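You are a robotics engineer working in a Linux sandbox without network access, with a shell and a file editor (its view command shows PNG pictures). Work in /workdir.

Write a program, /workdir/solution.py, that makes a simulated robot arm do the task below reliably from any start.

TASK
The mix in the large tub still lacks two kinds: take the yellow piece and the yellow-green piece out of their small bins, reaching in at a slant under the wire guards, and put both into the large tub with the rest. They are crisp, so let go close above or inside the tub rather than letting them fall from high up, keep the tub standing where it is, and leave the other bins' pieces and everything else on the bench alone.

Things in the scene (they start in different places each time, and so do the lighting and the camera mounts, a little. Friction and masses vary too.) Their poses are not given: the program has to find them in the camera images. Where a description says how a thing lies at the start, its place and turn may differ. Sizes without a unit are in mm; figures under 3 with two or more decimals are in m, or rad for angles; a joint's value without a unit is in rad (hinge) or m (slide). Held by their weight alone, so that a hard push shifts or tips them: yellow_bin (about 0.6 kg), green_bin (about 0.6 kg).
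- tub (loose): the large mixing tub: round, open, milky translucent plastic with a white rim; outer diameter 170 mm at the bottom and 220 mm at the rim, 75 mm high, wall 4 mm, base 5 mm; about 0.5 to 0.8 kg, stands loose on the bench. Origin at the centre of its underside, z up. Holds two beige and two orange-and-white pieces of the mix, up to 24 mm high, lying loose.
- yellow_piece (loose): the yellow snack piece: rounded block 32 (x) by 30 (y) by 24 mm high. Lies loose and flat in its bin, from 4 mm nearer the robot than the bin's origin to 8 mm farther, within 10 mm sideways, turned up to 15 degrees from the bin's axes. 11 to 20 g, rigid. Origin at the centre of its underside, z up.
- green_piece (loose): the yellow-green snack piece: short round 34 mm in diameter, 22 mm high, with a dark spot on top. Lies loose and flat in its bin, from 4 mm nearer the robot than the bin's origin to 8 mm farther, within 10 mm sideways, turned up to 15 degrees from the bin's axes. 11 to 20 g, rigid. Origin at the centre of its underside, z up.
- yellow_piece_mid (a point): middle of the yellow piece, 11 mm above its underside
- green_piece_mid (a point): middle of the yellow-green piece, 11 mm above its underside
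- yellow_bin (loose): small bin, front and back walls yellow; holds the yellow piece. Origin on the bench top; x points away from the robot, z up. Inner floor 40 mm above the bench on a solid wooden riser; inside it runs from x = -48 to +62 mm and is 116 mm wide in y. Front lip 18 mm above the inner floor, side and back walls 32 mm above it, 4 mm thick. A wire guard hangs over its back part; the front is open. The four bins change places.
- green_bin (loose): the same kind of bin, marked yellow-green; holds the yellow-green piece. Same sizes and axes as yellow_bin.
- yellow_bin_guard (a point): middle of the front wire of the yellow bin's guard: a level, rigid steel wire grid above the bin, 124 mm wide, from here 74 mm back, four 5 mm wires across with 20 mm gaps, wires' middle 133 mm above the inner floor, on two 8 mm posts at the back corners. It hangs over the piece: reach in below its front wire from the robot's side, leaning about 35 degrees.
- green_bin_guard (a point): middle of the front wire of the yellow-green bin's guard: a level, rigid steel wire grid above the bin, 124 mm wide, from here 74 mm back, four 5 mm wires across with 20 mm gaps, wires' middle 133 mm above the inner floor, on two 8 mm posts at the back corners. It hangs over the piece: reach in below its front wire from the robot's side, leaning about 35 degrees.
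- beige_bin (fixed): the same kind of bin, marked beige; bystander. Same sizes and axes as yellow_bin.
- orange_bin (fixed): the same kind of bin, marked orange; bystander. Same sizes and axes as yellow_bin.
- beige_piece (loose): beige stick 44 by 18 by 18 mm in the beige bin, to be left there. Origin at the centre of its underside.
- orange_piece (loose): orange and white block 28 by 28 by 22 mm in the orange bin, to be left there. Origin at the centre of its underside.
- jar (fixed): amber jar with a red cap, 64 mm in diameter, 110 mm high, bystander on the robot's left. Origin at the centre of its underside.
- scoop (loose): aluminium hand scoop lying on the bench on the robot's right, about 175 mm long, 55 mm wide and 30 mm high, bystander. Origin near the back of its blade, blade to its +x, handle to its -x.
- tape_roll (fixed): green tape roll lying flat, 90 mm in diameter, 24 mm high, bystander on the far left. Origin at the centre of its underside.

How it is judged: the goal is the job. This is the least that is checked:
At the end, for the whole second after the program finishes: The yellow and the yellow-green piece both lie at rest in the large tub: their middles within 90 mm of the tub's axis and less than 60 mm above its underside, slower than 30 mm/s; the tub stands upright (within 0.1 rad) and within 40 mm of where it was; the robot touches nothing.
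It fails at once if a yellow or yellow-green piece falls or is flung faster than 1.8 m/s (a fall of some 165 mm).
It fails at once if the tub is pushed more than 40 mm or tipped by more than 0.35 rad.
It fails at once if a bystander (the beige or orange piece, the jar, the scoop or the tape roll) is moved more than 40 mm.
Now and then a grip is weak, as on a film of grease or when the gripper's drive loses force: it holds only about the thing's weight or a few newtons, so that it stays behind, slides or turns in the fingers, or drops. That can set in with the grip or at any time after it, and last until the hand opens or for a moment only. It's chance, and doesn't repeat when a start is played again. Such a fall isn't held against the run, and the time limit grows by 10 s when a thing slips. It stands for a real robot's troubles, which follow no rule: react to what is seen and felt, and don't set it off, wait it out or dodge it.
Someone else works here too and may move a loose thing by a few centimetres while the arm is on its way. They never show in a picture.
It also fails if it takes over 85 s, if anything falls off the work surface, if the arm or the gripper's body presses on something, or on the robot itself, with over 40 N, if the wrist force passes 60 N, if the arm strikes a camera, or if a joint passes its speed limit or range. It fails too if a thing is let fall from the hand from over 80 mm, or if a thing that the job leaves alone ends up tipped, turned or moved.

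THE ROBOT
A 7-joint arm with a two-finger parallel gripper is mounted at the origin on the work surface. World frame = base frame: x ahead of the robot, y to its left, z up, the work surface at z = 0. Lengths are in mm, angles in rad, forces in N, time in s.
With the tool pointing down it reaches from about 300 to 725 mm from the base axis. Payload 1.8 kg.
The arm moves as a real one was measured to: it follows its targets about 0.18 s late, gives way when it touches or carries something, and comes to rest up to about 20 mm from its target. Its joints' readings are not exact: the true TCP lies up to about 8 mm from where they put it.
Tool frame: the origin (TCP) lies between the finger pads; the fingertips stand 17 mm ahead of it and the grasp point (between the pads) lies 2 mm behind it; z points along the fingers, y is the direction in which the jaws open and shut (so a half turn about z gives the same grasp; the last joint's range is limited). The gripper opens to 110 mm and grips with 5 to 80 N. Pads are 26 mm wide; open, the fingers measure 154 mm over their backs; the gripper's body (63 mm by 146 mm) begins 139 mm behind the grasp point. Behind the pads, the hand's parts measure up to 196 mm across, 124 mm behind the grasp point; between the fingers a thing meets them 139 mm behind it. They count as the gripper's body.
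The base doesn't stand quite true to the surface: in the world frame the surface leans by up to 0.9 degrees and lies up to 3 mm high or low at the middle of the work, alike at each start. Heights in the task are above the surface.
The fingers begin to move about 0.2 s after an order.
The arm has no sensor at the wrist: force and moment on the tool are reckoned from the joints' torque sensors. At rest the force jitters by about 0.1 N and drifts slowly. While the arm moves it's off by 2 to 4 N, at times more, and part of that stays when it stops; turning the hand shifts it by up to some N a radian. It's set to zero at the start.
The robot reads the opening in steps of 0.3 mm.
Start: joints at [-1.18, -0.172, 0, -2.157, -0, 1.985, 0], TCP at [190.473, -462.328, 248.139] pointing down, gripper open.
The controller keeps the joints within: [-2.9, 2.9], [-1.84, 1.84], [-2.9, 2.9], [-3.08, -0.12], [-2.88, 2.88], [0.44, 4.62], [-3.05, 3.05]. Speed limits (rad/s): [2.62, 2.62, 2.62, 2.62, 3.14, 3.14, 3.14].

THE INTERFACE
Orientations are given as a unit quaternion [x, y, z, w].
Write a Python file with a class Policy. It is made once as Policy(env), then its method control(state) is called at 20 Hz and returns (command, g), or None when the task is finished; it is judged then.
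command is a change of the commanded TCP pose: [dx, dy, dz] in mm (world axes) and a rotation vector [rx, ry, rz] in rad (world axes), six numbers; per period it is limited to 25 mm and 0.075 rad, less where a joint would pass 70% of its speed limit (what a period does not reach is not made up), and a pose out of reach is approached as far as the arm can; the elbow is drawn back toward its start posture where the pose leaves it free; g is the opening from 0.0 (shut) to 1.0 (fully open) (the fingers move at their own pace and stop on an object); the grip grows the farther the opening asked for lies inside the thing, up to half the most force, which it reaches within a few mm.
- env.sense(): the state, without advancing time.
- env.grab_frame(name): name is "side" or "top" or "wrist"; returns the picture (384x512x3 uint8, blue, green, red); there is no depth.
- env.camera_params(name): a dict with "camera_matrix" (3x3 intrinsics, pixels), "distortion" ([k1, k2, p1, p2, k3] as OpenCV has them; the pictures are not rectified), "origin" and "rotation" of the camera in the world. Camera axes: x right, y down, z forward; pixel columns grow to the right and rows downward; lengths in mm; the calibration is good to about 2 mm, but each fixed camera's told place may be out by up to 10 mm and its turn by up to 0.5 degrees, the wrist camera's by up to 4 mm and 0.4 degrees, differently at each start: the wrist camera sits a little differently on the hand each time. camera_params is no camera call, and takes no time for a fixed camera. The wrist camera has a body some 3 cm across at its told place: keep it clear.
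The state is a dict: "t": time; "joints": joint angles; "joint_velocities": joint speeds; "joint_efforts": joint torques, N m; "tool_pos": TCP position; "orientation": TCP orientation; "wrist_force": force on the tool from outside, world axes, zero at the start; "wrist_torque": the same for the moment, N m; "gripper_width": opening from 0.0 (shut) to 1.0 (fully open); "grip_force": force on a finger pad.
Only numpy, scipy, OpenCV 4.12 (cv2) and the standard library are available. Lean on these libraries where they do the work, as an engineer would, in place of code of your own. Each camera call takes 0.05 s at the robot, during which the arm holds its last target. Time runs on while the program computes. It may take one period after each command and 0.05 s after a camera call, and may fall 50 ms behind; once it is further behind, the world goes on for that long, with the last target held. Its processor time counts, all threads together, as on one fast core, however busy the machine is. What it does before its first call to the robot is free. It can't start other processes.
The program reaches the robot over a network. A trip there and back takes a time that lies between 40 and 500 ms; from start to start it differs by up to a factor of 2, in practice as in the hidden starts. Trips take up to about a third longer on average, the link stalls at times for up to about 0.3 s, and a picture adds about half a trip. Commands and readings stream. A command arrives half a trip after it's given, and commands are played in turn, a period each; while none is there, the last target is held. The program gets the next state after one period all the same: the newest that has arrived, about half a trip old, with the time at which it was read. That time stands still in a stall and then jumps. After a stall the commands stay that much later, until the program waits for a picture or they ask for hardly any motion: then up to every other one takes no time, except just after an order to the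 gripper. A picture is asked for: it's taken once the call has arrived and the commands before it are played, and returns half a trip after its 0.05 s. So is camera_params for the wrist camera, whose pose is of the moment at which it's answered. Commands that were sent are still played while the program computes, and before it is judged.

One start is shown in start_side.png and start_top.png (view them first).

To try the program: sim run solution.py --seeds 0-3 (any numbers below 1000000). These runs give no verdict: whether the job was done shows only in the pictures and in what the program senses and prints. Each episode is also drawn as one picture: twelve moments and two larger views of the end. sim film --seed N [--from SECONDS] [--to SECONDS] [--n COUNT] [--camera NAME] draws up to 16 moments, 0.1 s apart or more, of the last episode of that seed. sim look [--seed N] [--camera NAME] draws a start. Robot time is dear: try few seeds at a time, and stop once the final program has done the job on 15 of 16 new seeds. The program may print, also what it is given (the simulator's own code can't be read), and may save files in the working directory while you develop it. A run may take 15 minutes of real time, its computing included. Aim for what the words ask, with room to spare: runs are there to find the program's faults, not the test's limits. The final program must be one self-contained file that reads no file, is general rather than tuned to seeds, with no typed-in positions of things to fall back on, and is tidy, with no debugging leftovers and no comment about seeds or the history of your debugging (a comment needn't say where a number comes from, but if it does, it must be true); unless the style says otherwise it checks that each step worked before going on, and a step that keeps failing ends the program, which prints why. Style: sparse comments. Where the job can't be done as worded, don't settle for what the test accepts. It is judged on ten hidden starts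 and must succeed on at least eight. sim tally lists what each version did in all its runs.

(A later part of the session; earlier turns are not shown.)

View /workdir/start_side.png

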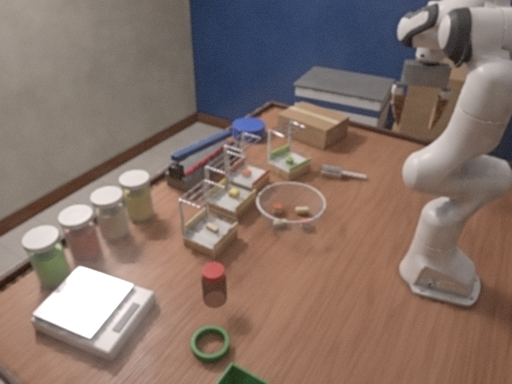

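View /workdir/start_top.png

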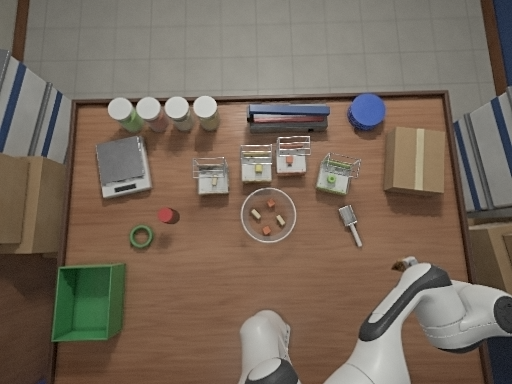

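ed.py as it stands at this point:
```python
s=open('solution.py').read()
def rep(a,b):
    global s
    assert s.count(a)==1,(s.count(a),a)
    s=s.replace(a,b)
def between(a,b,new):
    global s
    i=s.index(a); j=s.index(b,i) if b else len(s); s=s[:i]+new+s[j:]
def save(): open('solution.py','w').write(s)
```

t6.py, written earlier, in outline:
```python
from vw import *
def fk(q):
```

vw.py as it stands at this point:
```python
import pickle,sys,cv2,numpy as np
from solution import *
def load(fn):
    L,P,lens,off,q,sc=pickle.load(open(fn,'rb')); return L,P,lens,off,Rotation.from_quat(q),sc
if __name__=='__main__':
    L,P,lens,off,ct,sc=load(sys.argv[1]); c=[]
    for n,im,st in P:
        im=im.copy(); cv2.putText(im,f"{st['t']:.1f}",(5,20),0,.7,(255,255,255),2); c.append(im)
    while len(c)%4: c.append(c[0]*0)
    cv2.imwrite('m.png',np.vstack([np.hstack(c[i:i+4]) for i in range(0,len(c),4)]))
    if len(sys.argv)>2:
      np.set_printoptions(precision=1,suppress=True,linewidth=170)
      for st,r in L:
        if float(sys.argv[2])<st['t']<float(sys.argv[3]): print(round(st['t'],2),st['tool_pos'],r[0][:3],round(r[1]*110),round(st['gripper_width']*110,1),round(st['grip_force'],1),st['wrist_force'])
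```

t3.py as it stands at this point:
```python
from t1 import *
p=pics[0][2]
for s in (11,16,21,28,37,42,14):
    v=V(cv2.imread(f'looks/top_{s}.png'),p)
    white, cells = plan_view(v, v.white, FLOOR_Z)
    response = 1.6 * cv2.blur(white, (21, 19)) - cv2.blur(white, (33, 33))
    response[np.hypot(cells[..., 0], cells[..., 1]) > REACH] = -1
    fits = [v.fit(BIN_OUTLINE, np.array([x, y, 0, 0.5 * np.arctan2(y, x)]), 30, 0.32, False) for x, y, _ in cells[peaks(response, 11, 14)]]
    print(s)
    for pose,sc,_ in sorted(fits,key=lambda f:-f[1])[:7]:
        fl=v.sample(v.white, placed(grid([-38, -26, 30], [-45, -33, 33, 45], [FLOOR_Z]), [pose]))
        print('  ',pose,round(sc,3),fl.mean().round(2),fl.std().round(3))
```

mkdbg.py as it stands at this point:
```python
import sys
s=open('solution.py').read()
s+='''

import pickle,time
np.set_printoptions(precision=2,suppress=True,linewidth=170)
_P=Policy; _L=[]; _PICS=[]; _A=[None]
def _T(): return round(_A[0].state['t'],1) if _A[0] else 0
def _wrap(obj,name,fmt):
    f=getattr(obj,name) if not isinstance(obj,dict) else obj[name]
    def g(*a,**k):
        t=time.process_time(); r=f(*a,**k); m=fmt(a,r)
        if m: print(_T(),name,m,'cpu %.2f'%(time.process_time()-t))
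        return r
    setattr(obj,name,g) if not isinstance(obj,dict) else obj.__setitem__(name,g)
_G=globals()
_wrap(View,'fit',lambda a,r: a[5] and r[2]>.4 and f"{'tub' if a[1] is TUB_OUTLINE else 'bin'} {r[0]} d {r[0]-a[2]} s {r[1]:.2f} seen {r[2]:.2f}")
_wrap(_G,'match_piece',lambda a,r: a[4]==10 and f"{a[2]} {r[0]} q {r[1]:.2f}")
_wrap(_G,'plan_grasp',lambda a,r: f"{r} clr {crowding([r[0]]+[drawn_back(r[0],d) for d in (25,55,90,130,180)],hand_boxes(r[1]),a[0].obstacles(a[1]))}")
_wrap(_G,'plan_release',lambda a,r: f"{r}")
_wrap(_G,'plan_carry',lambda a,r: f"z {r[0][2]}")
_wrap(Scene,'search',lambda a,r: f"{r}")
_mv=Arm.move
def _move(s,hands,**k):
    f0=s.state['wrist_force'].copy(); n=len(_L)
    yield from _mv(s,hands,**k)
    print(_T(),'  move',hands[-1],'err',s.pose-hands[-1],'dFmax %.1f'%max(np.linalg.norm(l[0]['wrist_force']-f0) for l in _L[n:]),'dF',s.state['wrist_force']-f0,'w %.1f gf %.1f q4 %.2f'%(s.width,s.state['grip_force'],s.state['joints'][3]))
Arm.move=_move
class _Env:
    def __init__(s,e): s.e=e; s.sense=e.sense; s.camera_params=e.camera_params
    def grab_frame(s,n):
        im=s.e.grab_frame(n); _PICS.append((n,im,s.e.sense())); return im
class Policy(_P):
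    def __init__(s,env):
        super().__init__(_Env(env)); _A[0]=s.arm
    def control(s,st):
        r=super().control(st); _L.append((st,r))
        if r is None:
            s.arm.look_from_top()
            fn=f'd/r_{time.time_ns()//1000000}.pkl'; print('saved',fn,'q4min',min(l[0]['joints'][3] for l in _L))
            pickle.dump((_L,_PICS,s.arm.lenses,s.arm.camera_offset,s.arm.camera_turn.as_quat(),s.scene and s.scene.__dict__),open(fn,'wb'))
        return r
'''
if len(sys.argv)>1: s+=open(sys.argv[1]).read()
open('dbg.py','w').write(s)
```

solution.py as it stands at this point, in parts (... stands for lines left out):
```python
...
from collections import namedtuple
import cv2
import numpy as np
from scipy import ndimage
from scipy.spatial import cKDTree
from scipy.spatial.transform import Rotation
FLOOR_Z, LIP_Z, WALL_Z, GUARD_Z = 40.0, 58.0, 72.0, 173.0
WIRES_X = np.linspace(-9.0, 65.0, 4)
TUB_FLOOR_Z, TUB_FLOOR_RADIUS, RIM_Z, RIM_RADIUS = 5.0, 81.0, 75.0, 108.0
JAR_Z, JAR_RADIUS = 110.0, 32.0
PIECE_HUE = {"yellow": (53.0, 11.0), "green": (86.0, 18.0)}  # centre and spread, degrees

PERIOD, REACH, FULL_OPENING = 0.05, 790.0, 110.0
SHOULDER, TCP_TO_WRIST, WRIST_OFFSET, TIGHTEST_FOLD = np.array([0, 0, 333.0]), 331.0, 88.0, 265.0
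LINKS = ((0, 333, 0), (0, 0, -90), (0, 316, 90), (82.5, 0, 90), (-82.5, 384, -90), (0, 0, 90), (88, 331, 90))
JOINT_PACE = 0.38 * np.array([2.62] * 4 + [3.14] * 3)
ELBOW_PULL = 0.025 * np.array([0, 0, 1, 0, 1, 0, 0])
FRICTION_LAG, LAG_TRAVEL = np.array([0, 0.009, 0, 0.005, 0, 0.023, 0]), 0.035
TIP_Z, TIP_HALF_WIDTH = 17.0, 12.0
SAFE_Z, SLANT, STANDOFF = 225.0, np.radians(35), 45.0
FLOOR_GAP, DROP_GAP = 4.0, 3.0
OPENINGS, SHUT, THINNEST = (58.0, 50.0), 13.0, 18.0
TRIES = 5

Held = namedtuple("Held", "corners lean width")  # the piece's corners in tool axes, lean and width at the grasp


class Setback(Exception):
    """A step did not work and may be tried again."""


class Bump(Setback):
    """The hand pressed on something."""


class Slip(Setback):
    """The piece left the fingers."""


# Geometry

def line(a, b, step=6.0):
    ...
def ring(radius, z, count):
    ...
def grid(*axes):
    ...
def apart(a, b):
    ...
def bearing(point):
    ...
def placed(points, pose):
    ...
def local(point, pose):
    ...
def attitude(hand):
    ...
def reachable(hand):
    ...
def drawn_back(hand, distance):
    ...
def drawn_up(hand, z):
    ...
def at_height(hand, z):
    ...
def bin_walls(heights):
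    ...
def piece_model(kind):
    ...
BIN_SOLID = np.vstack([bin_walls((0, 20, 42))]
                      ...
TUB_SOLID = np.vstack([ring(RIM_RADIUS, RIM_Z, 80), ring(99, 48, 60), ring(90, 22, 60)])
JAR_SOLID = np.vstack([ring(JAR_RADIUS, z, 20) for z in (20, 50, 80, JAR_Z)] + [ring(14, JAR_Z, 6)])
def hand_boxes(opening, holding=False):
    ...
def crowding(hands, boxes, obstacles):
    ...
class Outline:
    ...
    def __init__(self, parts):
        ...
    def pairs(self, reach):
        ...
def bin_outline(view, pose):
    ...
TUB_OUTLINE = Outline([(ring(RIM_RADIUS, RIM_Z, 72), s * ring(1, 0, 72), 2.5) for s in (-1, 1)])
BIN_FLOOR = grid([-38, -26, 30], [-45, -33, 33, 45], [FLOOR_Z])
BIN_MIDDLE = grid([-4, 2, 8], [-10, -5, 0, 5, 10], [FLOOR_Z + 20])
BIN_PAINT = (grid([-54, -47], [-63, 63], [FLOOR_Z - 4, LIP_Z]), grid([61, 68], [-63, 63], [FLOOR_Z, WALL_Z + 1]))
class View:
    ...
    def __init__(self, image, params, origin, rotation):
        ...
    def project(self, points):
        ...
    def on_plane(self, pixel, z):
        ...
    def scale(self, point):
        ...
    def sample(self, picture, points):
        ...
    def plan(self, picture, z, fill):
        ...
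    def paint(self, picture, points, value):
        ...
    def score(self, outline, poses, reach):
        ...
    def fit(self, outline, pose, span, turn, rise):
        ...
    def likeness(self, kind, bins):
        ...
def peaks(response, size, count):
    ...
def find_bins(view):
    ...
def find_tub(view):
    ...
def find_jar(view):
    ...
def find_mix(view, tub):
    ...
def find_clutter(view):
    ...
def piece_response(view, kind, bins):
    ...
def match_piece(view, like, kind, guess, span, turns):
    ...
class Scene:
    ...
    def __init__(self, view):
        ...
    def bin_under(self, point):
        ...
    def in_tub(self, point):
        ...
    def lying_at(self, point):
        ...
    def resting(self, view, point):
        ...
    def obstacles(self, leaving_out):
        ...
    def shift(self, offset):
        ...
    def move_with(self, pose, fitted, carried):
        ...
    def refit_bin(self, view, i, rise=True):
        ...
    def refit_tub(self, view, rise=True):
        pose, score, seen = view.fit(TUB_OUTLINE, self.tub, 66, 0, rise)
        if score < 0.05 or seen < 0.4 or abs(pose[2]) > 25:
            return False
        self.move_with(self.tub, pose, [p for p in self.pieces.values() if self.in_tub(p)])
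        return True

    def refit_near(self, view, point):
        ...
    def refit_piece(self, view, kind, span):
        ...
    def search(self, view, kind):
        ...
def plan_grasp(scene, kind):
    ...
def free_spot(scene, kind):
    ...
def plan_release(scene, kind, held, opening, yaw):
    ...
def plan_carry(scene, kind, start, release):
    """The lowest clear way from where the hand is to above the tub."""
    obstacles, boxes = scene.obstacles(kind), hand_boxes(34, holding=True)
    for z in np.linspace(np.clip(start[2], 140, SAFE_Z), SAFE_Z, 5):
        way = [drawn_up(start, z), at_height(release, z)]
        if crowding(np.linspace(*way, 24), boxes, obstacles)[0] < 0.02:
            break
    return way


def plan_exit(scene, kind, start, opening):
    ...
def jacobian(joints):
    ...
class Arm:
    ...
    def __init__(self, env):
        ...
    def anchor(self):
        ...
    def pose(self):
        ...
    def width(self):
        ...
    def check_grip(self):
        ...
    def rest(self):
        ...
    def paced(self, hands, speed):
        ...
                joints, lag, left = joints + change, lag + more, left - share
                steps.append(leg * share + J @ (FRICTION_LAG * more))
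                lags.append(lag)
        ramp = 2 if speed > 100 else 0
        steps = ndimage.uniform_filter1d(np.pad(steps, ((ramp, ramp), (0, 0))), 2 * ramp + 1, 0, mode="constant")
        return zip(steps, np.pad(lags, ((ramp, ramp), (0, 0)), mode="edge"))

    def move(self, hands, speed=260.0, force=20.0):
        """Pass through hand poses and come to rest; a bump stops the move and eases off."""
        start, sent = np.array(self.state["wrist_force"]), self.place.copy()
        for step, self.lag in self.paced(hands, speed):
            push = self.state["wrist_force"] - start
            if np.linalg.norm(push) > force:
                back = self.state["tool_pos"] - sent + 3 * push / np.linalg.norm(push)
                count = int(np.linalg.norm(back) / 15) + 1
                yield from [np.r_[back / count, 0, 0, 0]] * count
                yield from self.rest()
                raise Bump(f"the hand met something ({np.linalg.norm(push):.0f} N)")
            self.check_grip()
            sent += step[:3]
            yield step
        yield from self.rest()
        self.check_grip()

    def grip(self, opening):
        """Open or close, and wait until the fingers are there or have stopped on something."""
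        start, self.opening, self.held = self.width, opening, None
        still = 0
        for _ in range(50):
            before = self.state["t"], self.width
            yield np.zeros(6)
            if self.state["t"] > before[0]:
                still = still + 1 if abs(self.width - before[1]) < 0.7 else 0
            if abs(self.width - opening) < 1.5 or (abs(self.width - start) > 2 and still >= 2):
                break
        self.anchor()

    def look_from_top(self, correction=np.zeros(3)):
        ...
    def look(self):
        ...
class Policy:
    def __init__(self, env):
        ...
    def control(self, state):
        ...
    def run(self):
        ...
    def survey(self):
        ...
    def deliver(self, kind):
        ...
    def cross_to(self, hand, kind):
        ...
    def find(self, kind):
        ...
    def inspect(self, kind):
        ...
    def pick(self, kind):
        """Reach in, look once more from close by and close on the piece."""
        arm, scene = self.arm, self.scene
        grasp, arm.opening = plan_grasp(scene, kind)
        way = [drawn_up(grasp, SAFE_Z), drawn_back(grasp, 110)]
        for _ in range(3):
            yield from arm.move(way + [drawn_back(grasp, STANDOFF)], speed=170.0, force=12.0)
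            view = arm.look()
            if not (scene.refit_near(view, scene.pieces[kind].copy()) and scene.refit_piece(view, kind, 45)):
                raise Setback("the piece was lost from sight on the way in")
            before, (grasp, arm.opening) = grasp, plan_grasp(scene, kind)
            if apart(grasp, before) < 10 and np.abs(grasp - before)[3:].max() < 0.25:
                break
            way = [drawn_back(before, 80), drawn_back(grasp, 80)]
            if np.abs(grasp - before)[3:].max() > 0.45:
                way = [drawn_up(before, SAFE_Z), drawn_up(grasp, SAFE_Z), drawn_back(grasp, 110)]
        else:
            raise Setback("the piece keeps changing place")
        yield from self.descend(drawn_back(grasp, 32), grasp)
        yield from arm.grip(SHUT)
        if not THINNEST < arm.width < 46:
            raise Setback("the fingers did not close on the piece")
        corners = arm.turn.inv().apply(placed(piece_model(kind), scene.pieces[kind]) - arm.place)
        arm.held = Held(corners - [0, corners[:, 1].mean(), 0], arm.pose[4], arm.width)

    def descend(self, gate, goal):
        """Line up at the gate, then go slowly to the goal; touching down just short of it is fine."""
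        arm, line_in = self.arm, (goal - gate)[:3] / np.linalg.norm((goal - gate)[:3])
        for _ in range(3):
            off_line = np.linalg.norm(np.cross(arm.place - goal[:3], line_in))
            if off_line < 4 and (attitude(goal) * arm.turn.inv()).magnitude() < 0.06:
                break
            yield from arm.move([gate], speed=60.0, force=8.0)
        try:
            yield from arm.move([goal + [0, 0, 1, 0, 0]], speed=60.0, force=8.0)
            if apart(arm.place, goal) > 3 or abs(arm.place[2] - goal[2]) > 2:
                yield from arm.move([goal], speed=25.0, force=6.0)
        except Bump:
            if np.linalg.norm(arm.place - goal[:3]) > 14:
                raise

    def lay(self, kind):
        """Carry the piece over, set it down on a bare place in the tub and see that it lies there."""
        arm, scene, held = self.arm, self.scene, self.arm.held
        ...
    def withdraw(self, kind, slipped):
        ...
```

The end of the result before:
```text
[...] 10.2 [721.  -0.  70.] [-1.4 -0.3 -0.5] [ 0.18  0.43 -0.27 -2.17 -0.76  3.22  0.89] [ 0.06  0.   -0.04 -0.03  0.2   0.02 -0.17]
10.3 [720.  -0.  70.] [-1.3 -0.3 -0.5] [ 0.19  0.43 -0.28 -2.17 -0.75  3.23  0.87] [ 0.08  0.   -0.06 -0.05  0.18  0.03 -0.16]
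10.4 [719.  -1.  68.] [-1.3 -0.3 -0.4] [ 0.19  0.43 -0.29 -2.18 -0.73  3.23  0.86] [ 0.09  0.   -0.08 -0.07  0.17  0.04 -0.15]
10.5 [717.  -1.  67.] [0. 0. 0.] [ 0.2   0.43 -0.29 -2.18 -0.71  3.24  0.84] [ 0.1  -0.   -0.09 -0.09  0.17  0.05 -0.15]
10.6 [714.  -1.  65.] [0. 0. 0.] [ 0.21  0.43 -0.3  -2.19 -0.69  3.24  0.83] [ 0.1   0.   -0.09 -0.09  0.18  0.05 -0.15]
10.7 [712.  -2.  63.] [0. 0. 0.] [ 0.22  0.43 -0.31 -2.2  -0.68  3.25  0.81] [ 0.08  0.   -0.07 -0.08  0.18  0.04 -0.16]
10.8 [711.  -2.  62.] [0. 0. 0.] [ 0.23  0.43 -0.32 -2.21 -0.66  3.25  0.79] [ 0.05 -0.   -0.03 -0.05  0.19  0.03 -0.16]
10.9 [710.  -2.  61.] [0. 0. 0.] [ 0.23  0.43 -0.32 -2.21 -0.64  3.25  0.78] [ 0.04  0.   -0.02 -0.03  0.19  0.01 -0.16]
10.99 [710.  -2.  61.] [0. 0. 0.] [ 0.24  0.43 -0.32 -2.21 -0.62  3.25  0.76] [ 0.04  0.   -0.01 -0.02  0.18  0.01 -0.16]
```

```bash
cd /workdir; python3 - <<'E'
from ed import *
rep("""        way = [drawn_up(start, z), at_height(release, z)]
""","""        way = [drawn_up(start, z), drawn_up(np.r_[scene.tub[:2], RIM_Z - 20, release[3:]], z)]
""")
rep("if score < 0.05 or seen < 0.4 or","if score < 0.05 or seen < 0.3 or")
save()
E
cat > t12.py <<'E'
from t6 import *
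import solution as S, os
if not os.path.exists('d/scenes.pkl'):
    p=pickle.load(open('d/e1.pkl','rb'))[1][0][2]
    pickle.dump({s:Scene(View(cv2.imread(f'looks/top_{s}.png'),p,p['origin'],Rotation.from_quat(p['rotation']))) for s in range(4,44)},open('d/scenes.pkl','wb'))
scs=pickle.load(open('d/scenes.pkl','rb'))
class K:
    def __init__(s): s.q=Q0.copy(); s.Q=[]; s.a=Arm.__new__(Arm); s.a.lag=np.zeros(7); s.lost=0; s.sync()
    def sync(s):
        T,_=fk(s.q); s.a.state=dict(joints=s.q,tool_pos=T[:3,3],orientation=Rotation.from_matrix(T[:3,:3]).as_quat()); s.a.anchor()
    def tick(s,c):
        q=s.q;T,J=fk(q); p=T[:3,3]+c[:3]; Rg=Rotation.from_rotvec(c[3:])*Rotation.from_matrix(T[:3,:3])
        n=q-.025*(np.eye(7)-np.linalg.pinv(J)@J)@(q*MASK)
        for _ in range(2):
            T,J=fk(n); e=np.r_[(p-T[:3,3])/1000,(Rg*Rotation.from_matrix(T[:3,:3]).inv()).as_rotvec()]; n=n+np.linalg.pinv(J)@e
        f=np.abs((n-q)/(.05*.7*LIM)).max(); s.lost+=f>1; s.q=q+(n-q)/max(1,f); s.Q.append(s.q)
    def move(s,h,speed):
        for st,s.a.lag in s.a.paced(h,speed): s.tick(st)
        for _ in range(10): s.tick(np.zeros(6))
        s.sync()
S.FRICTION_LAG=np.zeros(7)
exec(sys.argv[1] if len(sys.argv)>1 else '')
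rng=np.random.default_rng(0); G=[];M=[]
for sd,sc in scs.items():
    k=K(); o=[sd]
    for kind in sorted(PIECE_HUE,key=lambda k:sc.pieces[k][1]):
        pc=sc.pieces[kind]; by=sc.bins[sc.bin_under(pc),3]; pc[3]=by+rng.uniform(-.26,.26)
        g,op=plan_grasp(sc,kind)
        hov=drawn_up(np.r_[pc[:3]+[0,0,25],eval(os.environ.get('HY','by')),SLANT],SAFE_Z)
        k.move([reachable(x) for x in np.linspace(k.a.pose,hov,5)[1:]],330)
        k.move(eval(os.environ.get('WAY','[drawn_up(g,SAFE_Z),drawn_back(g,110),drawn_back(g,45)]')),170); k.move([g],60); qg=k.q; v=np.abs(k.Q[-1]-k.Q[-2]).max()*20
        c=attitude(g).inv().apply(placed(piece_model(kind),pc)-g[:3]); r=plan_release(sc,kind,Held(c,g[4],30),41,g[3])
        k.move([drawn_back(g,40)]+plan_carry(sc,kind,g,r),170); k.move([at_height(r,125),r],140); k.move([drawn_up(r,170)],200)
        sc.pieces[kind]=sc.lying_at(r); o+=[np.r_[g[3]-bearing(pc),qg[[2,4,5]],v].round(2)]; G.append([abs(qg[4]),v,abs(g[3]-by)])
    Q=np.array(k.Q); M.append([abs(Q[:,4]).max(),abs(Q[:,6]).max(),k.lost,len(Q)/20])
    if os.environ.get('V'): print(*o,np.round(M[-1],2))
print('q5@grasp,drift,turn',np.percentile(G,[50,90,100],axis=0).T.round(2).tolist()); print('q5max q7max lost time',np.percentile(M,[50,90,100],axis=0).T.round(2).tolist())
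E
V=1 OMP_NUM_THREADS=1 python3 t12.py
```

```text
4 [ 0.27 -1.71  0.51  3.46  0.04] [ 0.08 -0.08  0.22  2.89  0.05] [ 0.88  1.35  0.   24.85]
5 [-0.36  2.18 -0.35  3.38  0.06] [-0.64  0.17 -1.24  2.67  0.15] [ 1.27  1.8   0.   25.5 ]
6 [0.51 0.2  1.11 2.88 0.09] [-0.15  0.13 -1.51  3.09  0.13] [ 1.53  1.6   0.   23.15]
7 [-0.26  0.18 -1.39  2.97  0.17] [-0.4   0.07 -1.27  2.89  0.15] [ 1.43  2.06  0.   23.4 ]
8 [ 0.27 -0.39  1.74  2.96  0.12] [-0.   -0.03 -0.08  3.34  0.02] [ 1.74  1.85  0.   22.8 ]
9 [0.57 0.17 1.11 2.82 0.08] [-0.14  2.14 -0.47  3.45  0.14] [ 1.13  1.67  0.   23.35]
10 [ 0.18 -0.07  1.56  3.08  0.09] [-0.22  2.37 -0.37  3.34  0.07] [ 1.57  1.61  0.   27.6 ]
11 [-0.05  2.51 -0.69  3.42  0.14] [-0.2   2.44 -0.4   3.33  0.05] [ 0.95  1.    6.   29.85]
12 [ 0.22 -0.24  1.89  2.96  0.06] [-0.32  2.04 -0.33  3.34  0.05] [ 1.89  1.93  0.   25.05]
13 [0.25 0.12 1.41 3.07 0.09] [-0.44  2.28 -0.06  3.18  0.01] [ 1.42  1.73  0.   24.75]
14 [ 0.01  0.03 -0.01  3.33  0.  ] [-0.25  0.01 -1.36  3.04  0.14] [ 1.39  1.72  0.   24.65]
15 [ 0.15 -0.43  1.76  3.03  0.12] [-0.33  2.2  -0.43  3.29  0.04] [ 1.76  1.7   0.   26.  ]
16 [-0.06 -0.07 -1.55  3.22  0.08] [-0.06 -0.17 -1.47  3.25  0.12] [ 1.56  1.53  0.   24.9 ]
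17 [ 0.3  -0.21  1.55  2.95  0.12] [-0.4   2.   -0.3   3.29  0.02] [ 1.56  1.72  0.   24.25]
18 [0.27 0.31 1.   3.11 0.12] [-0.09  0.03 -0.16  2.84  0.03] [ 1.09  1.31  0.   23.2 ]
19 [ 0.44 -1.88  0.65  3.27  0.15] [-0.07  2.58 -0.61  3.4   0.13] [ 1.14  1.61 18.   26.55]
20 [0.47 0.01 1.37 2.87 0.08] [-0.39  0.18 -1.4   2.88  0.15] [ 1.43  1.77  0.   23.3 ]
21 [0.2  0.08 1.49 3.11 0.08] [-0.33  1.99 -0.42  3.34  0.  ] [ 1.64  1.76  0.   25.1 ]
22 [ 0.25 -1.74  0.51  3.47  0.03] [-0.09  0.1  -1.61  3.15  0.08] [ 1.62  2.03  0.   23.25]
23 [0.27 0.18 1.24 3.08 0.12] [-0.04 -0.1  -0.32  3.25  0.09] [ 1.27  1.9   0.   23.5 ]
24 [-0.26  1.89 -0.28  3.43  0.1 ] [-0.22  2.27 -0.51  3.36  0.03] [ 1.03  1.71  0.   28.25]
25 [0.38 0.13 1.25 2.97 0.1 ] [ 0.16 -0.18  1.55  3.07  0.13] [ 1.56  1.63  0.   24.9 ]
26 [-0.11  2.53 -0.51  3.38  0.11] [-0.45  0.22 -1.37  2.81  0.16] [ 1.4   1.71  0.   26.4 ]
27 [ 0.08 -0.12  1.77  3.16  0.01] [-0.14  2.17 -0.49  3.45  0.13] [ 1.77  1.69  0.   24.45]
28 [ 0.23 -0.09  1.61  3.05  0.08] [-0.19  1.8  -0.31  3.49  0.08] [ 1.62  1.7   0.   23.6 ]
29 [ 0.13 -1.88  0.37  3.51  0.12] [-0.45  0.24 -1.45  2.83  0.14] [ 1.47  1.78  0.   24.75]
30 [0.09 0.46 1.   3.32 0.26] [-0.25  0.14 -1.45  3.    0.14] [ 1.48  1.57  0.   23.15]
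31 [-0.07  2.24 -0.63  3.48  0.15] [-0.28  0.07 -1.37  2.99  0.14] [ 1.56  1.9   6.   27.35]
32 [ 0.48 -0.01  1.38  2.86  0.08] [-0.14  2.23 -0.51  3.44  0.13] [ 1.39  1.79  0.   24.6 ]
33 [-0.23  0.24 -1.46  2.98  0.17] [-0.14  0.12 -1.5   3.1   0.13] [ 1.52  1.54  0.   25.15]
34 [0.21 0.23 1.19 3.14 0.12] [-0.05 -0.16 -0.28  3.27  0.08] [ 1.37  1.89  0.   23.05]
35 [-0.12  2.37 -0.55  3.41  0.12] [-0.29  0.1  -1.37  2.97  0.15] [ 1.41  1.57  0.   24.9 ]
36 [ 0.45 -0.06  1.41  2.87  0.1 ] [0.23 0.33 1.01 3.16 0.15] [ 1.42  2.    0.   22.45]
37 [ 0.19 -0.01  1.6   3.09  0.06] [-0.07 -0.26 -1.49  3.26  0.1 ] [ 1.61  1.67  0.   22.6 ]
38 [ 0.62 -0.01  1.25  2.74  0.09] [-0.02 -0.05 -1.76  3.25  0.13] [ 1.8   1.83  0.   22.55]
39 [0.16 0.04 1.56 3.13 0.07] [ 0.05 -0.01  1.82  3.21  0.1 ] [ 1.84  1.75  0.   21.8 ]
40 [ 0.05 -0.34  1.88  3.13  0.  ] [-0.44  2.1  -0.23  3.24  0.  ] [ 1.88  1.73  0.   25.05]
41 [-0.16  2.56 -0.37  3.34  0.08] [-0.34  0.09 -1.29  2.92  0.16] [ 1.33  1.54  0.   24.85]
42 [ 0.09 -2.35  0.65  3.44  0.12] [-0.23  2.15 -0.45  3.39  0.06] [ 0.66  0.89  0.   27.4 ]
43 [0.27 0.34 0.92 3.13 0.13] [-0.19 -0.01 -1.23  3.08  0.16] [ 1.29  1.35  0.   21.65]
q5@grasp,drift,turn [[1.21, 1.61, 1.89], [0.1, 0.15, 0.26], [0.1, 0.2, 0.3]]
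q5max q7max lost time [[1.45, 1.77, 1.89], [1.71, 1.91, 2.06], [0.0, 0.0, 18.0], [24.7, 27.36, 29.85]]
```

```bash
cd /workdir; cat > t13.py <<'E'
from vw import *
for fn in sys.argv[1:]:
    L,*_=load(fn); L=L[:-1]; t=np.array([l[0]['t'] for l in L]); p=np.array([l[0]['tool_pos'] for l in L]); c=np.array([l[1][0][:3] for l in L]); v=np.diff(p,axis=0)
    X=np.stack([np.vstack([np.zeros((k,3)),c])[:len(v)].ravel() for k in range(18)],1)
    from scipy.optimize import nnls
    h=nnls(X,v.ravel())[0]; print(fn,np.cumsum(h).round(2).tolist())
E
python3 t13.py d/r_*.pkl
python3 - <<'E'
from ed import *
between('    def move(self','    def grip(self','''    def check_force(self, start, limit, under_way):
        """At a bump, take back the travel still under way and ease off."""
        push = self.state["wrist_force"] - start
        if np.linalg.norm(push) > limit:
            back = 3 * push / np.linalg.norm(push) - under_way
            count = int(np.linalg.norm(back) / 15) + 1
            yield from [np.r_[back / count, 0, 0, 0]] * count
            yield from self.rest()
            raise Bump(f"the hand met something ({np.linalg.norm(push):.0f} N)")

    def move(self, hands, speed=260.0, force=20.0):
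        """Pass through hand poses and come to rest."""
        start, sent = np.array(self.state["wrist_force"]), self.place.copy()
        for step, self.lag in self.paced(hands, speed):
            yield from self.check_force(start, force, sent - self.state["tool_pos"])
            self.check_grip()
            sent += step[:3]
            yield step
        yield from self.rest()
        self.check_grip()

    def creep(self, goal, direction):
        """Close in on a point along a line under feedback, allowing for commands not yet felt."""
        start, clock = np.array(self.state["wrist_force"]), self.state["t"]
        times, steps = [clock], [np.zeros(3)]
        for tick in range(110):
            now, error = self.state["t"], goal - self.state["tool_pos"]
            under_way = np.interp(now - np.array(times), FELT_AFTER, (1, 0)) @ np.array(steps)
            if np.linalg.norm(error) < 2 + tick / 50 and np.linalg.norm(under_way) < 2.5 + tick / 50:
                break
            yield from self.check_force(start, 7.0, under_way)
            self.check_grip()
            along = (error - under_way) @ direction
            across = error - under_way - along * direction
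            pace = np.interp(np.linalg.norm(np.cross(error, direction)), (3, 7), (1.8, 0))
            steps.append(np.clip(0.25 * across, -1.5, 1.5) + np.clip(0.3 * along, -1, pace) * direction)
            clock = np.clip(clock + PERIOD, now, now + 0.4)
            times.append(clock)
            yield np.r_[steps[-1], 0, 0, 0]
        self.anchor()

''')
between('    def descend','    def lay','''    def descend(self, gate, goal):
        """Line up at the gate, then creep to the goal; touching down just short of it is fine."""
        arm, direction = self.arm, (goal - gate)[:3] / np.linalg.norm((goal - gate)[:3])
        off_line = np.linalg.norm(np.cross(arm.place - goal[:3], direction))
        if off_line > 9 or (attitude(goal) * arm.turn.inv()).magnitude() > 0.07:
            yield from arm.move([gate], speed=60.0, force=8.0)
        try:
            yield from arm.creep(goal[:3], direction)
        except Bump as bump:
            print(f"Touched down: {bump}.")
        if np.linalg.norm(arm.place - goal[:3]) > 14:
            raise Setback("the hand was stopped short")

''')
between('class Bump','class Slip','''class Bump(Setback):
    """The hand pressed on something."""


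''')
rep("TIP_Z, TIP_HALF_WIDTH =","FELT_AFTER = (0.28, 0.62)  # s after a command, when the readings begin and cease to show it\nTIP_Z, TIP_HALF_WIDTH =")
rep("drawn_back(grasp, 32), grasp","drawn_back(grasp, 36), grasp")
save()
s=open('mkdbg.py').read()
s=s.replace("Arm.move=_move","""Arm.move=_move
_cr=Arm.creep
def _creep(s,goal,d):
    f0=s.state['wrist_force'].copy(); n=len(_L)
    try: yield from _cr(s,goal,d)
    finally:
        if len(_L)>n: print(_T(),'  creep',len(_L)-n,'err',s.place-goal,'max off %.1f'%max(np.linalg.norm(np.cross(l[0]['tool_pos']-goal,d)) for l in _L[n:] if (goal-l[0]['tool_pos'])@d<25 or l is _L[-1]),'dFmax %.1f'%max(np.linalg.norm(l[0]['wrist_force']-f0) for l in _L[n:]),'gfmax %.1f'%max(l[0]['grip_force'] for l in _L[n:]),s.state['joints'])
Arm.creep=_creep""")
open('mkdbg.py','w').write(s)
E
python3 mkdbg.py; sim run dbg.py --seeds 4,7,11,19 > o1.txt 2>&1; grep -vE "fit bin|match_p|plan_rel|plan_carry" o1.txt
```

```text
d/r_1799221734446.pkl [0.0, 0.0, 0.0, 0.0, 0.03, 0.05, 0.18, 0.4, 0.41, 0.76, 0.89, 0.98, 0.98, 0.98, 0.98, 0.98, 0.98, 0.98]
d/r_1799222241089.pkl [0.03, 0.04, 0.04, 0.04, 0.04, 0.22, 0.22, 0.65, 0.65, 1.01, 1.01, 1.01, 1.01, 1.01, 1.01, 1.01, 1.01, 1.01]
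d/r_1799222248018.pkl [0.01, 0.01, 0.05, 0.05, 0.23, 0.23, 0.5, 0.73, 0.84, 0.9, 1.0, 1.0, 1.0, 1.0, 1.0, 1.0, 1.0, 1.0]
d/r_1799222257919.pkl [0.02, 0.02, 0.02, 0.02, 0.02, 0.09, 0.2, 0.47, 0.58, 0.88, 1.01, 1.01, 1.01, 1.01, 1.01, 1.01, 1.01, 1.01]
d/r_1799222633771.pkl [0.07, 0.07, 0.07, 0.07, 0.07, 0.3, 0.48, 0.48, 0.64, 0.93, 0.98, 1.01, 1.01, 1.01, 1.01, 1.01, 1.01, 1.01]
d/r_1799222635437.pkl [0.0, 0.0, 0.0, 0.0, 0.06, 0.22, 0.51, 0.64, 0.78, 0.86, 0.99, 0.99, 0.99, 0.99, 0.99, 0.99, 0.99, 0.99]
seed 4: ran (41.94 s, 0.73 s of it while the program computed)
  peaks (forces smoothed over 0.04 s; joint_speed as a share of its limit): {'wrist_N': 2.89, 'joint_speed': 0.46}
  printed:
    2.7   move [ 401.46 -154.42  225.     -0.07    0.42] err [ 1.51 -9.68 -1.87 -0.02  0.  ] dFmax 3.2 dF [1.4  1.13 0.73] w 109.9 gf 0.0 q4 -2.84
    2.9 plan_grasp (array([ 529.31, -170.71,   60.31,    0.08,    0.61]), np.float64(58.0)) clr (np.float32(0.0), np.float32(8.2293215)) cpu 0.02
    5.7   move [ 503.59 -172.83   97.17    0.08    0.61] err [-2.71  6.23  3.29 -0.    0.01] dFmax 3.2 dF [ 1.18 -0.33 -0.57] w 57.9 gf 0.0 q4 -2.65
    6.0 plan_grasp (array([ 529.86, -167.8 ,   61.84,    0.09,    0.61]), np.float64(58.0)) clr (np.float32(0.0), np.float32(8.266722)) cpu 0.02
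    8.2   creep 42 err [-1.19 -0.34  2.51] max off 1.4 dFmax 2.4 gfmax 0.0 [ 0.09  0.08 -0.39 -2.52  1.72  2.89 -2.02]
    12.6   move [389.5  166.96 140.    -0.63   0.41] err [-1.04  0.84 -8.03  0.02 -0.01] dFmax 3.5 dF [-1.34  1.23  0.93] w 28.1 gf 39.7 q4 -2.75
    12.8 fit tub [410.43 154.55   4.55   0.  ] d [-9.06  9.29  9.05  0.  ] s 0.21 seen 0.60 cpu 0.04
    14.3   move [399.19 119.3   77.7   -0.6    0.35] err [ 4.98  6.65  0.59 -0.   -0.  ] dFmax 2.7 dF [ 0.09 -0.45  0.32] w 28.1 gf 39.7 q4 -2.85
    14.4 fit tub [410.84 153.45   3.76   0.  ] d [ 0.41 -1.1  -0.78  0.  ] s 0.23 seen 0.51 cpu 0.05
    16.9   creep 50 err [-0.39 -0.44  2.65] max off 1.8 dFmax 2.7 gfmax 39.7 [-0.51 -0.31  1.   -2.89 -0.18  2.9   1.26]
    18.5   move [399.58 118.19  90.    -0.6    0.35] err [ 0.55 -1.69 -3.48 -0.03 -0.  ] dFmax 2.8 dF [ 1.64 -1.47 -1.42] w 39.0 gf 0.0 q4 -2.83
    19.6   move [375.98 134.13 170.    -0.63   0.34] err [ 4.67 -0.84  5.17 -0.    0.02] dFmax 3.1 dF [-0.32  2.02  0.7 ] w 109.9 gf 0.0 q4 -2.77
    19.8 fit tub [411.53 153.8    5.15   0.  ] d [0.69 0.35 1.38 0.  ] s 0.18 seen 0.59 cpu 0.04
    22.5   move [ 599.93 -101.11  225.     -0.07    0.61] err [ 1.24  9.47 -4.69  0.01 -0.01] dFmax 3.7 dF [ 1.05 -0.04  0.22] w 109.9 gf 0.0 q4 -2.56
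    22.7 plan_grasp (array([ 715.91, -101.44,   62.52,    0.05,    0.51]), np.float64(58.0)) clr (np.float32(0.021636175), np.float32(8.799845)) cpu 0.13
    24.9   move [ 694.12 -102.43  101.87    0.05    0.51] err [ 0.63 -3.66 -4.13 -0.   -0.01] dFmax 2.5 dF [-0.4  -0.21 -1.09] w 57.9 gf 0.0 q4 -2.16
    25.1 plan_grasp (array([ 715.49, -102.45,   60.19,    0.06,    0.51]), np.float64(58.0)) clr (np.float32(0.05340138), np.float32(9.28447)) cpu 0.30
    27.4   creep 42 err [-0.71 -0.02  2.54] max off 2.7 dFmax 2.1 gfmax 0.0 [-0.16  0.43  0.04 -2.1   0.44  3.01 -0.62]
    32.2   move [353.87 158.83 225.    -0.09   0.33] err [ 3.42  6.78 -2.26  0.   -0.02] dFmax 4.3 dF [-0.3  -2.22 -1.54] w 30.7 gf 40.0 q4 -2.81
    32.4 fit tub [412.54 152.35   5.84   0.  ] d [ 1.   -1.45  0.69  0.  ] s 0.17 seen 0.72 cpu 0.05
    34.3   move [419.64 156.07  77.88  -0.09   0.33] err [ 2.18  2.6   1.17 -0.    0.01] dFmax 2.9 dF [1.46 0.53 1.52] w 30.7 gf 40.0 q4 -2.86
    34.7 fit tub [411.95 155.84   2.92   0.  ] d [-0.59  3.49 -2.92  0.  ] s 0.22 seen 0.54 cpu 0.06
    36.8   creep 42 err [-1.55  0.52  2.28] max off 4.8 dFmax 1.3 gfmax 40.0 [-0.21 -0.14  0.57 -2.84 -0.67  3.02  1.11]
    38.6   move [419.06 159.58  90.    -0.08   0.33] err [ 6.46 -2.95 -2.08 -0.02  0.01] dFmax 2.8 dF [ 0.61 -1.8   0.7 ] w 41.6 gf 0.0 q4 -2.82
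    40.1   move [397.18 159.65 170.    -0.11   0.33] err [ 2.24 -4.2   2.59 -0.    0.01] dFmax 2.8 dF [-0.67  2.24  0.11] w 109.9 gf 0.0 q4 -2.82
    40.4 fit tub [412.23 154.56   5.89   0.  ] d [ 0.28 -1.27  2.97  0.  ] s 0.17 seen 0.51 cpu 0.06
    Both pieces lie in the tub.
    saved d/r_1799223038361.pkl q4min -2.968097534888487
seed 7: ran (38.38 s, 1.03 s of it while the program computed)
  peaks (forces smoothed over 0.04 s; joint_speed as a share of its limit): {'wrist_N': 2.69, 'joint_speed': 0.44}
  printed:
    3.4   move [594.19   4.13 225.    -0.08   0.61] err [-2.15 -7.1  -3.53  0.    0.01] dFmax 3.8 dF [-1.84  1.24 -0.72] w 109.9 gf 0.0 q4 -2.62
    3.6 plan_grasp (array([709.9 ,  -4.05,  70.71,  -0.16,   0.61]), np.float64(50.0)) clr (np.float32(0.2622741), np.float32(2.7338524)) cpu 0.90
    6.2   move [684.4   -0.06 107.57  -0.16   0.61] err [-3.83 -2.58 -7.03  0.01 -0.02] dFmax 2.6 dF [-0.24  0.16  0.76] w 49.9 gf 0.0 q4 -2.24
    6.4 plan_grasp (array([711.14,  -2.75,  64.86,  -0.18,   0.61]), np.float64(50.0)) clr (np.float32(0.23325767), np.float32(2.6513214)) cpu 0.88
    9.2   creep 50 err [0.33 0.25 2.88] max off 1.9 dFmax 2.0 gfmax 0.0 [ 0.08  0.41 -0.17 -2.15 -0.92  3.14  1.04]
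    12.8   move [410.91  26.55 140.     0.21   0.19] err [ 6.55 -8.06  1.68 -0.    0.  ] dFmax 3.3 dF [1.28 0.68 0.28] w 27.5 gf 39.9 q4 -2.79
    13.2 fit tub [427.63  29.58   6.68   0.  ] d [ 1.14 -0.34  0.78  0.  ] s 0.21 seen 0.60 cpu 0.04
    14.6   move [424.41  28.33  79.55   0.21   0.19] err [ 1.61 -0.21  0.29  0.    0.01] dFmax 2.3 dF [-1.04 -1.96 -0.95] w 27.5 gf 39.9 q4 -2.83
    14.8 fit tub [427.56  31.34   5.91   0.  ] d [-0.08  1.76 -0.78  0.  ] s 0.24 seen 0.58 cpu 0.06
    16.8   creep 41 err [0.48 0.79 2.4 ] max off 1.3 dFmax 2.5 gfmax 39.9 [ 0.17 -0.17 -0.11 -2.85  0.06  2.88 -0.22]
    18.2   move [424.32  30.14  90.     0.22   0.19] err [-0.6   3.62 -0.81  0.01  0.  ] dFmax 3.0 dF [-0.89  0.    0.09] w 38.5 gf 0.0 q4 -2.81
    19.4   move [408.88  30.41 170.     0.22   0.19] err [2.09 1.52 3.8  0.02 0.01] dFmax 3.2 dF [ 2.03 -0.23 -1.9 ] w 109.9 gf 0.0 q4 -2.76
    19.5 fit tub [427.24  27.38   7.28   0.  ] d [-0.32 -3.96  1.37  0.  ] s 0.20 seen 0.57 cpu 0.04
    21.5   move [589.84 136.17 225.    -0.05   0.61] err [ 1.81 -5.13 -4.39 -0.    0.  ] dFmax 4.3 dF [-2.39  0.2   2.02] w 109.9 gf 0.0 q4 -2.52
    21.6 plan_grasp (array([700.65, 131.34,  71.33,  -0.15,   0.61]), np.float64(58.0)) clr (np.float32(0.0), np.float32(6.3173933)) cpu 0.03
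    23.7   move [675.11 135.08 108.19  -0.15   0.61] err [-2.24 -2.74 -4.64  0.01 -0.02] dFmax 3.2 dF [ 0.74  0.2  -1.91] w 57.9 gf 0.0 q4 -2.19
    23.9 plan_grasp (array([702.81, 132.37,  66.27,  -0.16,   0.61]), np.float64(58.0)) clr (np.float32(0.0), np.float32(5.550479)) cpu 0.03
    26.4   creep 49 err [-0.97  0.53  2.57] max off 1.0 dFmax 4.9 gfmax 0.0 [ 0.24  0.41 -0.08 -2.09 -1.12  2.96  1.39]
    29.8   move [409.38  46.67 140.    -0.82   0.3 ] err [11.26 -5.62  1.23  0.02  0.01] dFmax 3.5 dF [ 1.69  0.61 -0.96] w 30.1 gf 40.0 q4 -2.72
    30.0 fit tub [429.49  30.78   7.28   0.  ] d [2.25 3.4  0.   0.  ] s 0.20 seen 0.58 cpu 0.06
    31.5   move [469.94  34.04  80.63  -0.82   0.3 ] err [-3.2   8.83 -1.59 -0.01 -0.02] dFmax 2.8 dF [ 0.23 -0.93  0.67] w 30.1 gf 40.0 q4 -2.66
    32.5   move [470.7   34.22  69.73  -0.82   0.3 ] err [-0.21 -0.18  3.97 -0.    0.  ] dFmax 1.6 dF [-0.63  1.36  0.53] w 30.1 gf 40.0 q4 -2.64
    34.2   creep 35 err [-0.46  0.32  2.29] max off 1.3 dFmax 1.5 gfmax 40.0 [ 0.13 -0.02  0.01 -2.64 -0.65  2.72  1.55]
    35.6   move [470.7   34.22  90.    -0.82   0.3 ] err [  9.35 -11.15   1.98  -0.03   0.03] dFmax 2.9 dF [-0.5  -0.91 -0.25] w 41.1 gf 0.0 q4 -2.61
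    36.7   move [462.3   43.08 170.    -0.85   0.33] err [ 0.66  0.03  3.57 -0.    0.01] dFmax 2.6 dF [-0.28  1.18 -0.37] w 109.9 gf 0.0 q4 -2.59
    36.9 fit tub [429.67  30.14   7.93   0.  ] d [-0.57 -0.83  3.55  0.  ] s 0.19 seen 0.40 cpu 0.06
    Both pieces lie in the tub.
    saved d/r_1799223013170.pkl q4min -2.8478297777093298
seed 11: ran (47.08 s, 0.7 s of it while the program computed)
  peaks (forces smoothed over 0.04 s; joint_speed as a share of its limit): {'wrist_N': 2.84, 'joint_speed': 0.44}
  printed:
    3.8   move [500.12 127.44 225.     0.01   0.61] err [ -1.64 -10.42  -1.87   0.02   0.01] dFmax 3.8 dF [-0.31 -0.3  -0.22] w 109.9 gf 0.0 q4 -2.83
    4.1 plan_grasp (array([628.73, 129.6 ,  64.01,  -0.09,   0.61]), np.float64(58.0)) clr (np.float32(0.0), np.float32(6.567891)) cpu 0.02
    6.9   move [603.02 131.83 100.87  -0.09   0.61] err [-4.7   5.46 -0.07 -0.   -0.01] dFmax 2.5 dF [-0.4   0.91  0.47] w 57.9 gf 0.0 q4 -2.56
    7.2 plan_grasp (array([626.23, 132.96,  60.3 ,  -0.08,   0.61]), np.float64(58.0)) clr (np.float32(0.0), np.float32(5.4299183)) cpu 0.02
    9.3   creep 39 err [-0.82 -0.69  2.29] max off 2.2 dFmax 2.1 gfmax 0.0 [-2.07 -0.39  2.3  -2.47 -0.3   3.3   0.74]
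    13.8   move [ 388.99 -145.16  140.     -0.41    0.26] err [ 7.97 -6.01 -9.4  -0.03 -0.  ] dFmax 4.1 dF [ 1.89  0.5  -1.96] w 26.8 gf 40.0 q4 -2.85
    14.1 fit tub [ 406.18 -158.04    2.91    0.  ] d [-4.64 -3.42  3.71  0.  ] s 0.23 seen 0.58 cpu 0.04
    15.5   move [ 405.27 -181.21   76.89   -0.42    0.26] err [ 1.79 -1.45  3.45  0.    0.01] dFmax 3.2 dF [0.   0.13 2.22] w 26.8 gf 40.0 q4 -2.85
    15.8 fit tub [ 406.51 -156.91    2.12    0.  ] d [ 0.33  1.14 -0.79  0.  ] s 0.25 seen 0.52 cpu 0.06
    18.0   creep 45 err [ 0.44 -0.21  2.46] max off 1.6 dFmax 2.5 gfmax 40.0 [-0.4  -0.13 -0.02 -2.87 -0.03  3.02  0.03]
    19.6   move [ 405.6  -180.06   90.     -0.42    0.26] err [-1.36 -1.23 -1.19  0.   -0.  ] dFmax 2.8 dF [-0.2   1.78  0.52] w 38.5 gf 0.0 q4 -2.83
    20.7   move [ 384.65 -172.61  170.     -0.42    0.26] err [ 1.01 -2.47  3.55  0.    0.  ] dFmax 2.7 dF [-0.96 -1.15  0.61] w 109.9 gf 0.0 q4 -2.80
    21.0 fit tub [ 405.01 -159.56    2.82    0.  ] d [-1.5  -2.66  0.7   0.  ] s 0.21 seen 0.56 cpu 0.05
    23.7   move [481.75 291.26 225.     0.37   0.61] err [ 4.45 -5.33 -3.25  0.03  0.01] dFmax 2.9 dF [-0.26  1.09 -0.94] w 109.9 gf 0.0 q4 -2.70
    23.9 plan_grasp (array([586.79, 329.57,  65.51,   0.37,   0.61]), np.float64(58.0)) clr (np.float32(0.0), np.float32(5.004692)) cpu 0.02
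    27.0   move [562.7  320.32 102.37   0.37   0.61] err [ -1.77  -9.9  -10.84   0.01  -0.03] dFmax 3.9 dF [-0.28 -1.42  0.94] w 57.9 gf 0.0 q4 -2.33
    27.3 plan_grasp (array([584.75, 330.32,  62.52,   0.37,   0.61]), np.float64(58.0)) clr (np.float32(0.0), np.float32(5.146591)) cpu 0.02
    28.2   move [565.47 322.92  92.01   0.37   0.61] err [-4.18  7.14  9.4  -0.01  0.01] dFmax 2.2 dF [ 0.36 -0.06 -0.19] w 57.9 gf 0.0 q4 -2.30
    31.0   creep 57 err [-1.81  1.74  1.35] max off 3.1 dFmax 2.1 gfmax 0.0 [ 0.3   0.36  0.08 -2.16 -1.67  3.14  1.67]
    36.5   move [ 375.36 -173.16  140.      0.43    0.37] err [ 4.    1.47  1.23 -0.02  0.  ] dFmax 2.8 dF [ 1.3  -0.05 -1.47] w 28.6 gf 40.0 q4 -2.82
    36.7 fit tub [ 406.33 -161.85    1.33    0.  ] d [ 1.32 -2.29 -1.48  0.  ] s 0.22 seen 0.60 cpu 0.04
    38.3   move [ 414.24 -136.08   73.97    0.43    0.39] err [ 5.68 -7.76  1.54 -0.    0.01] dFmax 3.0 dF [-1.21  0.71  1.07] w 28.6 gf 40.0 q4 -2.86
    38.6 fit tub [ 409.3  -156.1     2.03    0.  ] d [2.97 5.75 0.7  0.  ] s 0.24 seen 0.53 cpu 0.05
    39.7   move [ 417.18 -130.27   66.67    0.44    0.39] err [-0.32  0.22 -1.16  0.   -0.  ] dFmax 1.5 dF [ 0.72 -0.06  0.29] w 28.6 gf 40.0 q4 -2.86
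    41.6   creep 38 err [ 1.84 -1.43  0.7 ] max off 8.9 dFmax 1.5 gfmax 40.0 [ 0.47 -0.17 -0.85 -2.81  0.7   2.91 -1.5 ]
    43.4   move [ 417.18 -130.27   90.      0.44    0.39] err [ 6.49  5.34 -0.57  0.02  0.02] dFmax 2.9 dF [-0.8  -1.61 -2.01] w 39.5 gf 0.0 q4 -2.81
    45.0   move [ 392.91 -140.33  170.      0.46    0.4 ] err [0.64 3.37 2.56 0.   0.01] dFmax 3.6 dF [0.66 0.98 0.4 ] w 109.9 gf 0.0 q4 -2.81
    45.5 fit tub [ 405.47 -162.78    2.72    0.  ] d [-3.83 -6.67  0.7   0.  ] s 0.21 seen 0.42 cpu 0.05
    Both pieces lie in the tub.
    saved d/r_1799223066848.pkl q4min -2.9287144550971624
seed 19: ran (45.56 s, 0.63 s of it while the program computed)
  peaks (forces smoothed over 0.04 s; joint_speed as a share of its limit): {'wrist_N': 2.16, 'joint_speed': 0.41}
  printed:
    2.8   move [ 423.4  -242.32  225.     -0.36    0.56] err [ 0.94 -8.   -3.44 -0.02  0.  ] dFmax 3.3 dF [-0.13  0.69 -1.37] w 109.9 gf 0.0 q4 -2.84
    3.2 plan_grasp (array([ 526.08, -299.37,   67.11,   -0.13,    0.61]), np.float64(58.0)) clr (np.float32(0.0), np.float32(5.860135)) cpu 0.09
    6.0   move [ 500.5  -295.96  103.97   -0.13    0.61] err [-2.83 14.64 -4.1   0.   -0.01] dFmax 2.8 dF [-0.32 -0.11 -0.33] w 57.9 gf 0.0 q4 -2.52
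    6.2 plan_grasp (array([ 524.99, -296.76,   63.35,   -0.14,    0.61]), np.float64(58.0)) clr (np.float32(0.0), np.float32(5.152781)) cpu 0.08
    7.3   move [ 504.55 -293.81   92.84   -0.14    0.61] err [-0.98 -2.41  2.46  0.    0.  ] dFmax 1.8 dF [ 0.28  0.93 -0.09] w 57.9 gf 0.0 q4 -2.48
    9.2   creep 39 err [-0.76 -0.14  2.6 ] max off 1.8 dFmax 2.0 gfmax 0.0 [-0.26  0.18 -0.22 -2.39  1.65  2.92 -1.91]
    13.3   move [412.91  75.25 140.     1.21   0.45] err [ 4.47  0.92  1.42 -0.02  0.02] dFmax 4.1 dF [ 1.43 -1.66  0.75] w 32.0 gf 40.0 q4 -2.73
    13.6 fit tub [424.92 117.51   3.79   0.  ] d [-2.46  3.75  1.49  0.  ] s 0.21 seen 0.62 cpu 0.05
    15.2   move [402.01 136.5   76.34   1.22   0.43] err [  3.24 -12.02  -5.37   0.    -0.03] dFmax 2.0 dF [ 0.44  0.36 -1.15] w 32.0 gf 40.0 q4 -2.79
    15.6 fit tub [426.22 121.21   3.1    0.  ] d [ 1.3   3.7  -0.69  0.  ] s 0.24 seen 0.49 cpu 0.05
    16.3   move [403.08 139.61  67.35   1.23   0.45] err [2.16 1.52 4.44 0.   0.01] dFmax 1.4 dF [-0.89  0.03  0.62] w 32.0 gf 40.0 q4 -2.79
    18.3   creep 38 err [-1.83 -0.19  1.75] max off 4.0 dFmax 1.4 gfmax 40.0 [ 0.26 -0.12 -0.06 -2.79  1.06  2.7  -1.99]
    19.7   move [403.08 139.61  90.     1.23   0.45] err [10.55 14.28  3.82  0.03  0.03] dFmax 2.4 dF [0.91 0.27 0.52] w 42.9 gf 0.0 q4 -2.77
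    20.9   move [401.42 115.63 170.     1.26   0.49] err [-0.64 -0.05  2.19  0.    0.01] dFmax 2.3 dF [ 0.47 -0.07 -0.84] w 109.9 gf 0.0 q4 -2.76
    21.2 fit tub [425.2  116.97   4.59   0.  ] d [-1.02 -4.23  1.48  0.  ] s 0.19 seen 0.40 cpu 0.05
    23.8   move [531.5  -77.57 225.    -0.06   0.61] err [ 1.13 -3.55 -6.33 -0.   -0.03] dFmax 2.7 dF [-0.77  1.21  0.97] w 109.9 gf 0.0 q4 -2.74
    24.1 plan_grasp (array([645.73, -83.4 ,  65.62,  -0.25,   0.61]), np.float64(58.0)) clr (np.float32(0.0), np.float32(5.8342113)) cpu 0.05
    27.7   move [620.74 -76.93 102.48  -0.25   0.61] err [-1.86  0.62  0.81 -0.01 -0.01] dFmax 3.6 dF [ 0.41 -0.11  0.74] w 57.9 gf 0.0 q4 -2.55
    28.0 plan_grasp (array([645.05, -78.14,  61.93,  -0.25,   0.61]), np.float64(58.0)) clr (np.float32(0.0), np.float32(5.4823837)) cpu 0.04
    30.3   creep 45 err [-1.43 -0.34  2.21] max off 1.6 dFmax 1.6 gfmax 0.0 [-2.68 -0.34  2.51 -2.45 -0.42  3.34  0.62]
    35.3   move [399.5  106.6  140.     0.38   0.26] err [  6.46 -13.46  -4.01  -0.02  -0.01] dFmax 3.6 dF [-0.9   0.73 -0.29] w 30.4 gf 40.0 q4 -2.87
    35.6 fit tub [428.9  122.23   5.27   0.  ] d [3.7  5.26 0.69 0.  ] s 0.24 seen 0.65 cpu 0.06
    37.4   move [448.   112.81  78.59   0.69   0.38] err [-1.22  0.72  3.66  0.    0.02] dFmax 2.1 dF [-0.55 -0.3  -0.42] w 30.4 gf 40.0 q4 -2.84
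    37.6 fit tub [427.4  122.63   5.27   0.  ] d [-1.5  0.4  0.   0. ] s 0.26 seen 0.53 cpu 0.06
    38.7   move [444.77 112.17  69.82   0.84   0.44] err [-0.84 -0.29  1.47 -0.    0.  ] dFmax 2.2 dF [0.22 1.49 0.41] w 30.4 gf 40.0 q4 -2.81
    40.4   creep 35 err [ 0.01 -0.71  2.31] max off 2.5 dFmax 2.2 gfmax 40.0 [ 0.58 -0.09 -0.35 -2.76  1.14  2.9  -1.7 ]
    42.3   move [444.77 112.17  90.     0.84   0.44] err [ 7.04  8.85 -1.28  0.02  0.02] dFmax 2.9 dF [ 0.02  2.   -0.79] w 41.3 gf 0.0 q4 -2.78
    43.7   move [425.41  90.09 170.     0.86   0.46] err [-4.16  4.54  2.05  0.    0.01] dFmax 2.2 dF [-0.27 -0.6   0.68] w 109.9 gf 0.0 q4 -2.84
    43.9 fit tub [426.65 118.88   5.27   0.  ] d [-0.75 -3.75  0.    0.  ] s 0.20 seen 0.49 cpu 0.05
    Both pieces lie in the tub.
    saved d/r_1799223062672.pkl q4min -2.869646222765165
seed 4 drawn, picture: /workdir/pics/film_17_4.png
seed 7 drawn, picture: /workdir/pics/film_17_7.png
seed 11 drawn, picture: /workdir/pics/film_17_11.png
seed 19 drawn, picture: /workdir/pics/film_17_19.png
4 run
```

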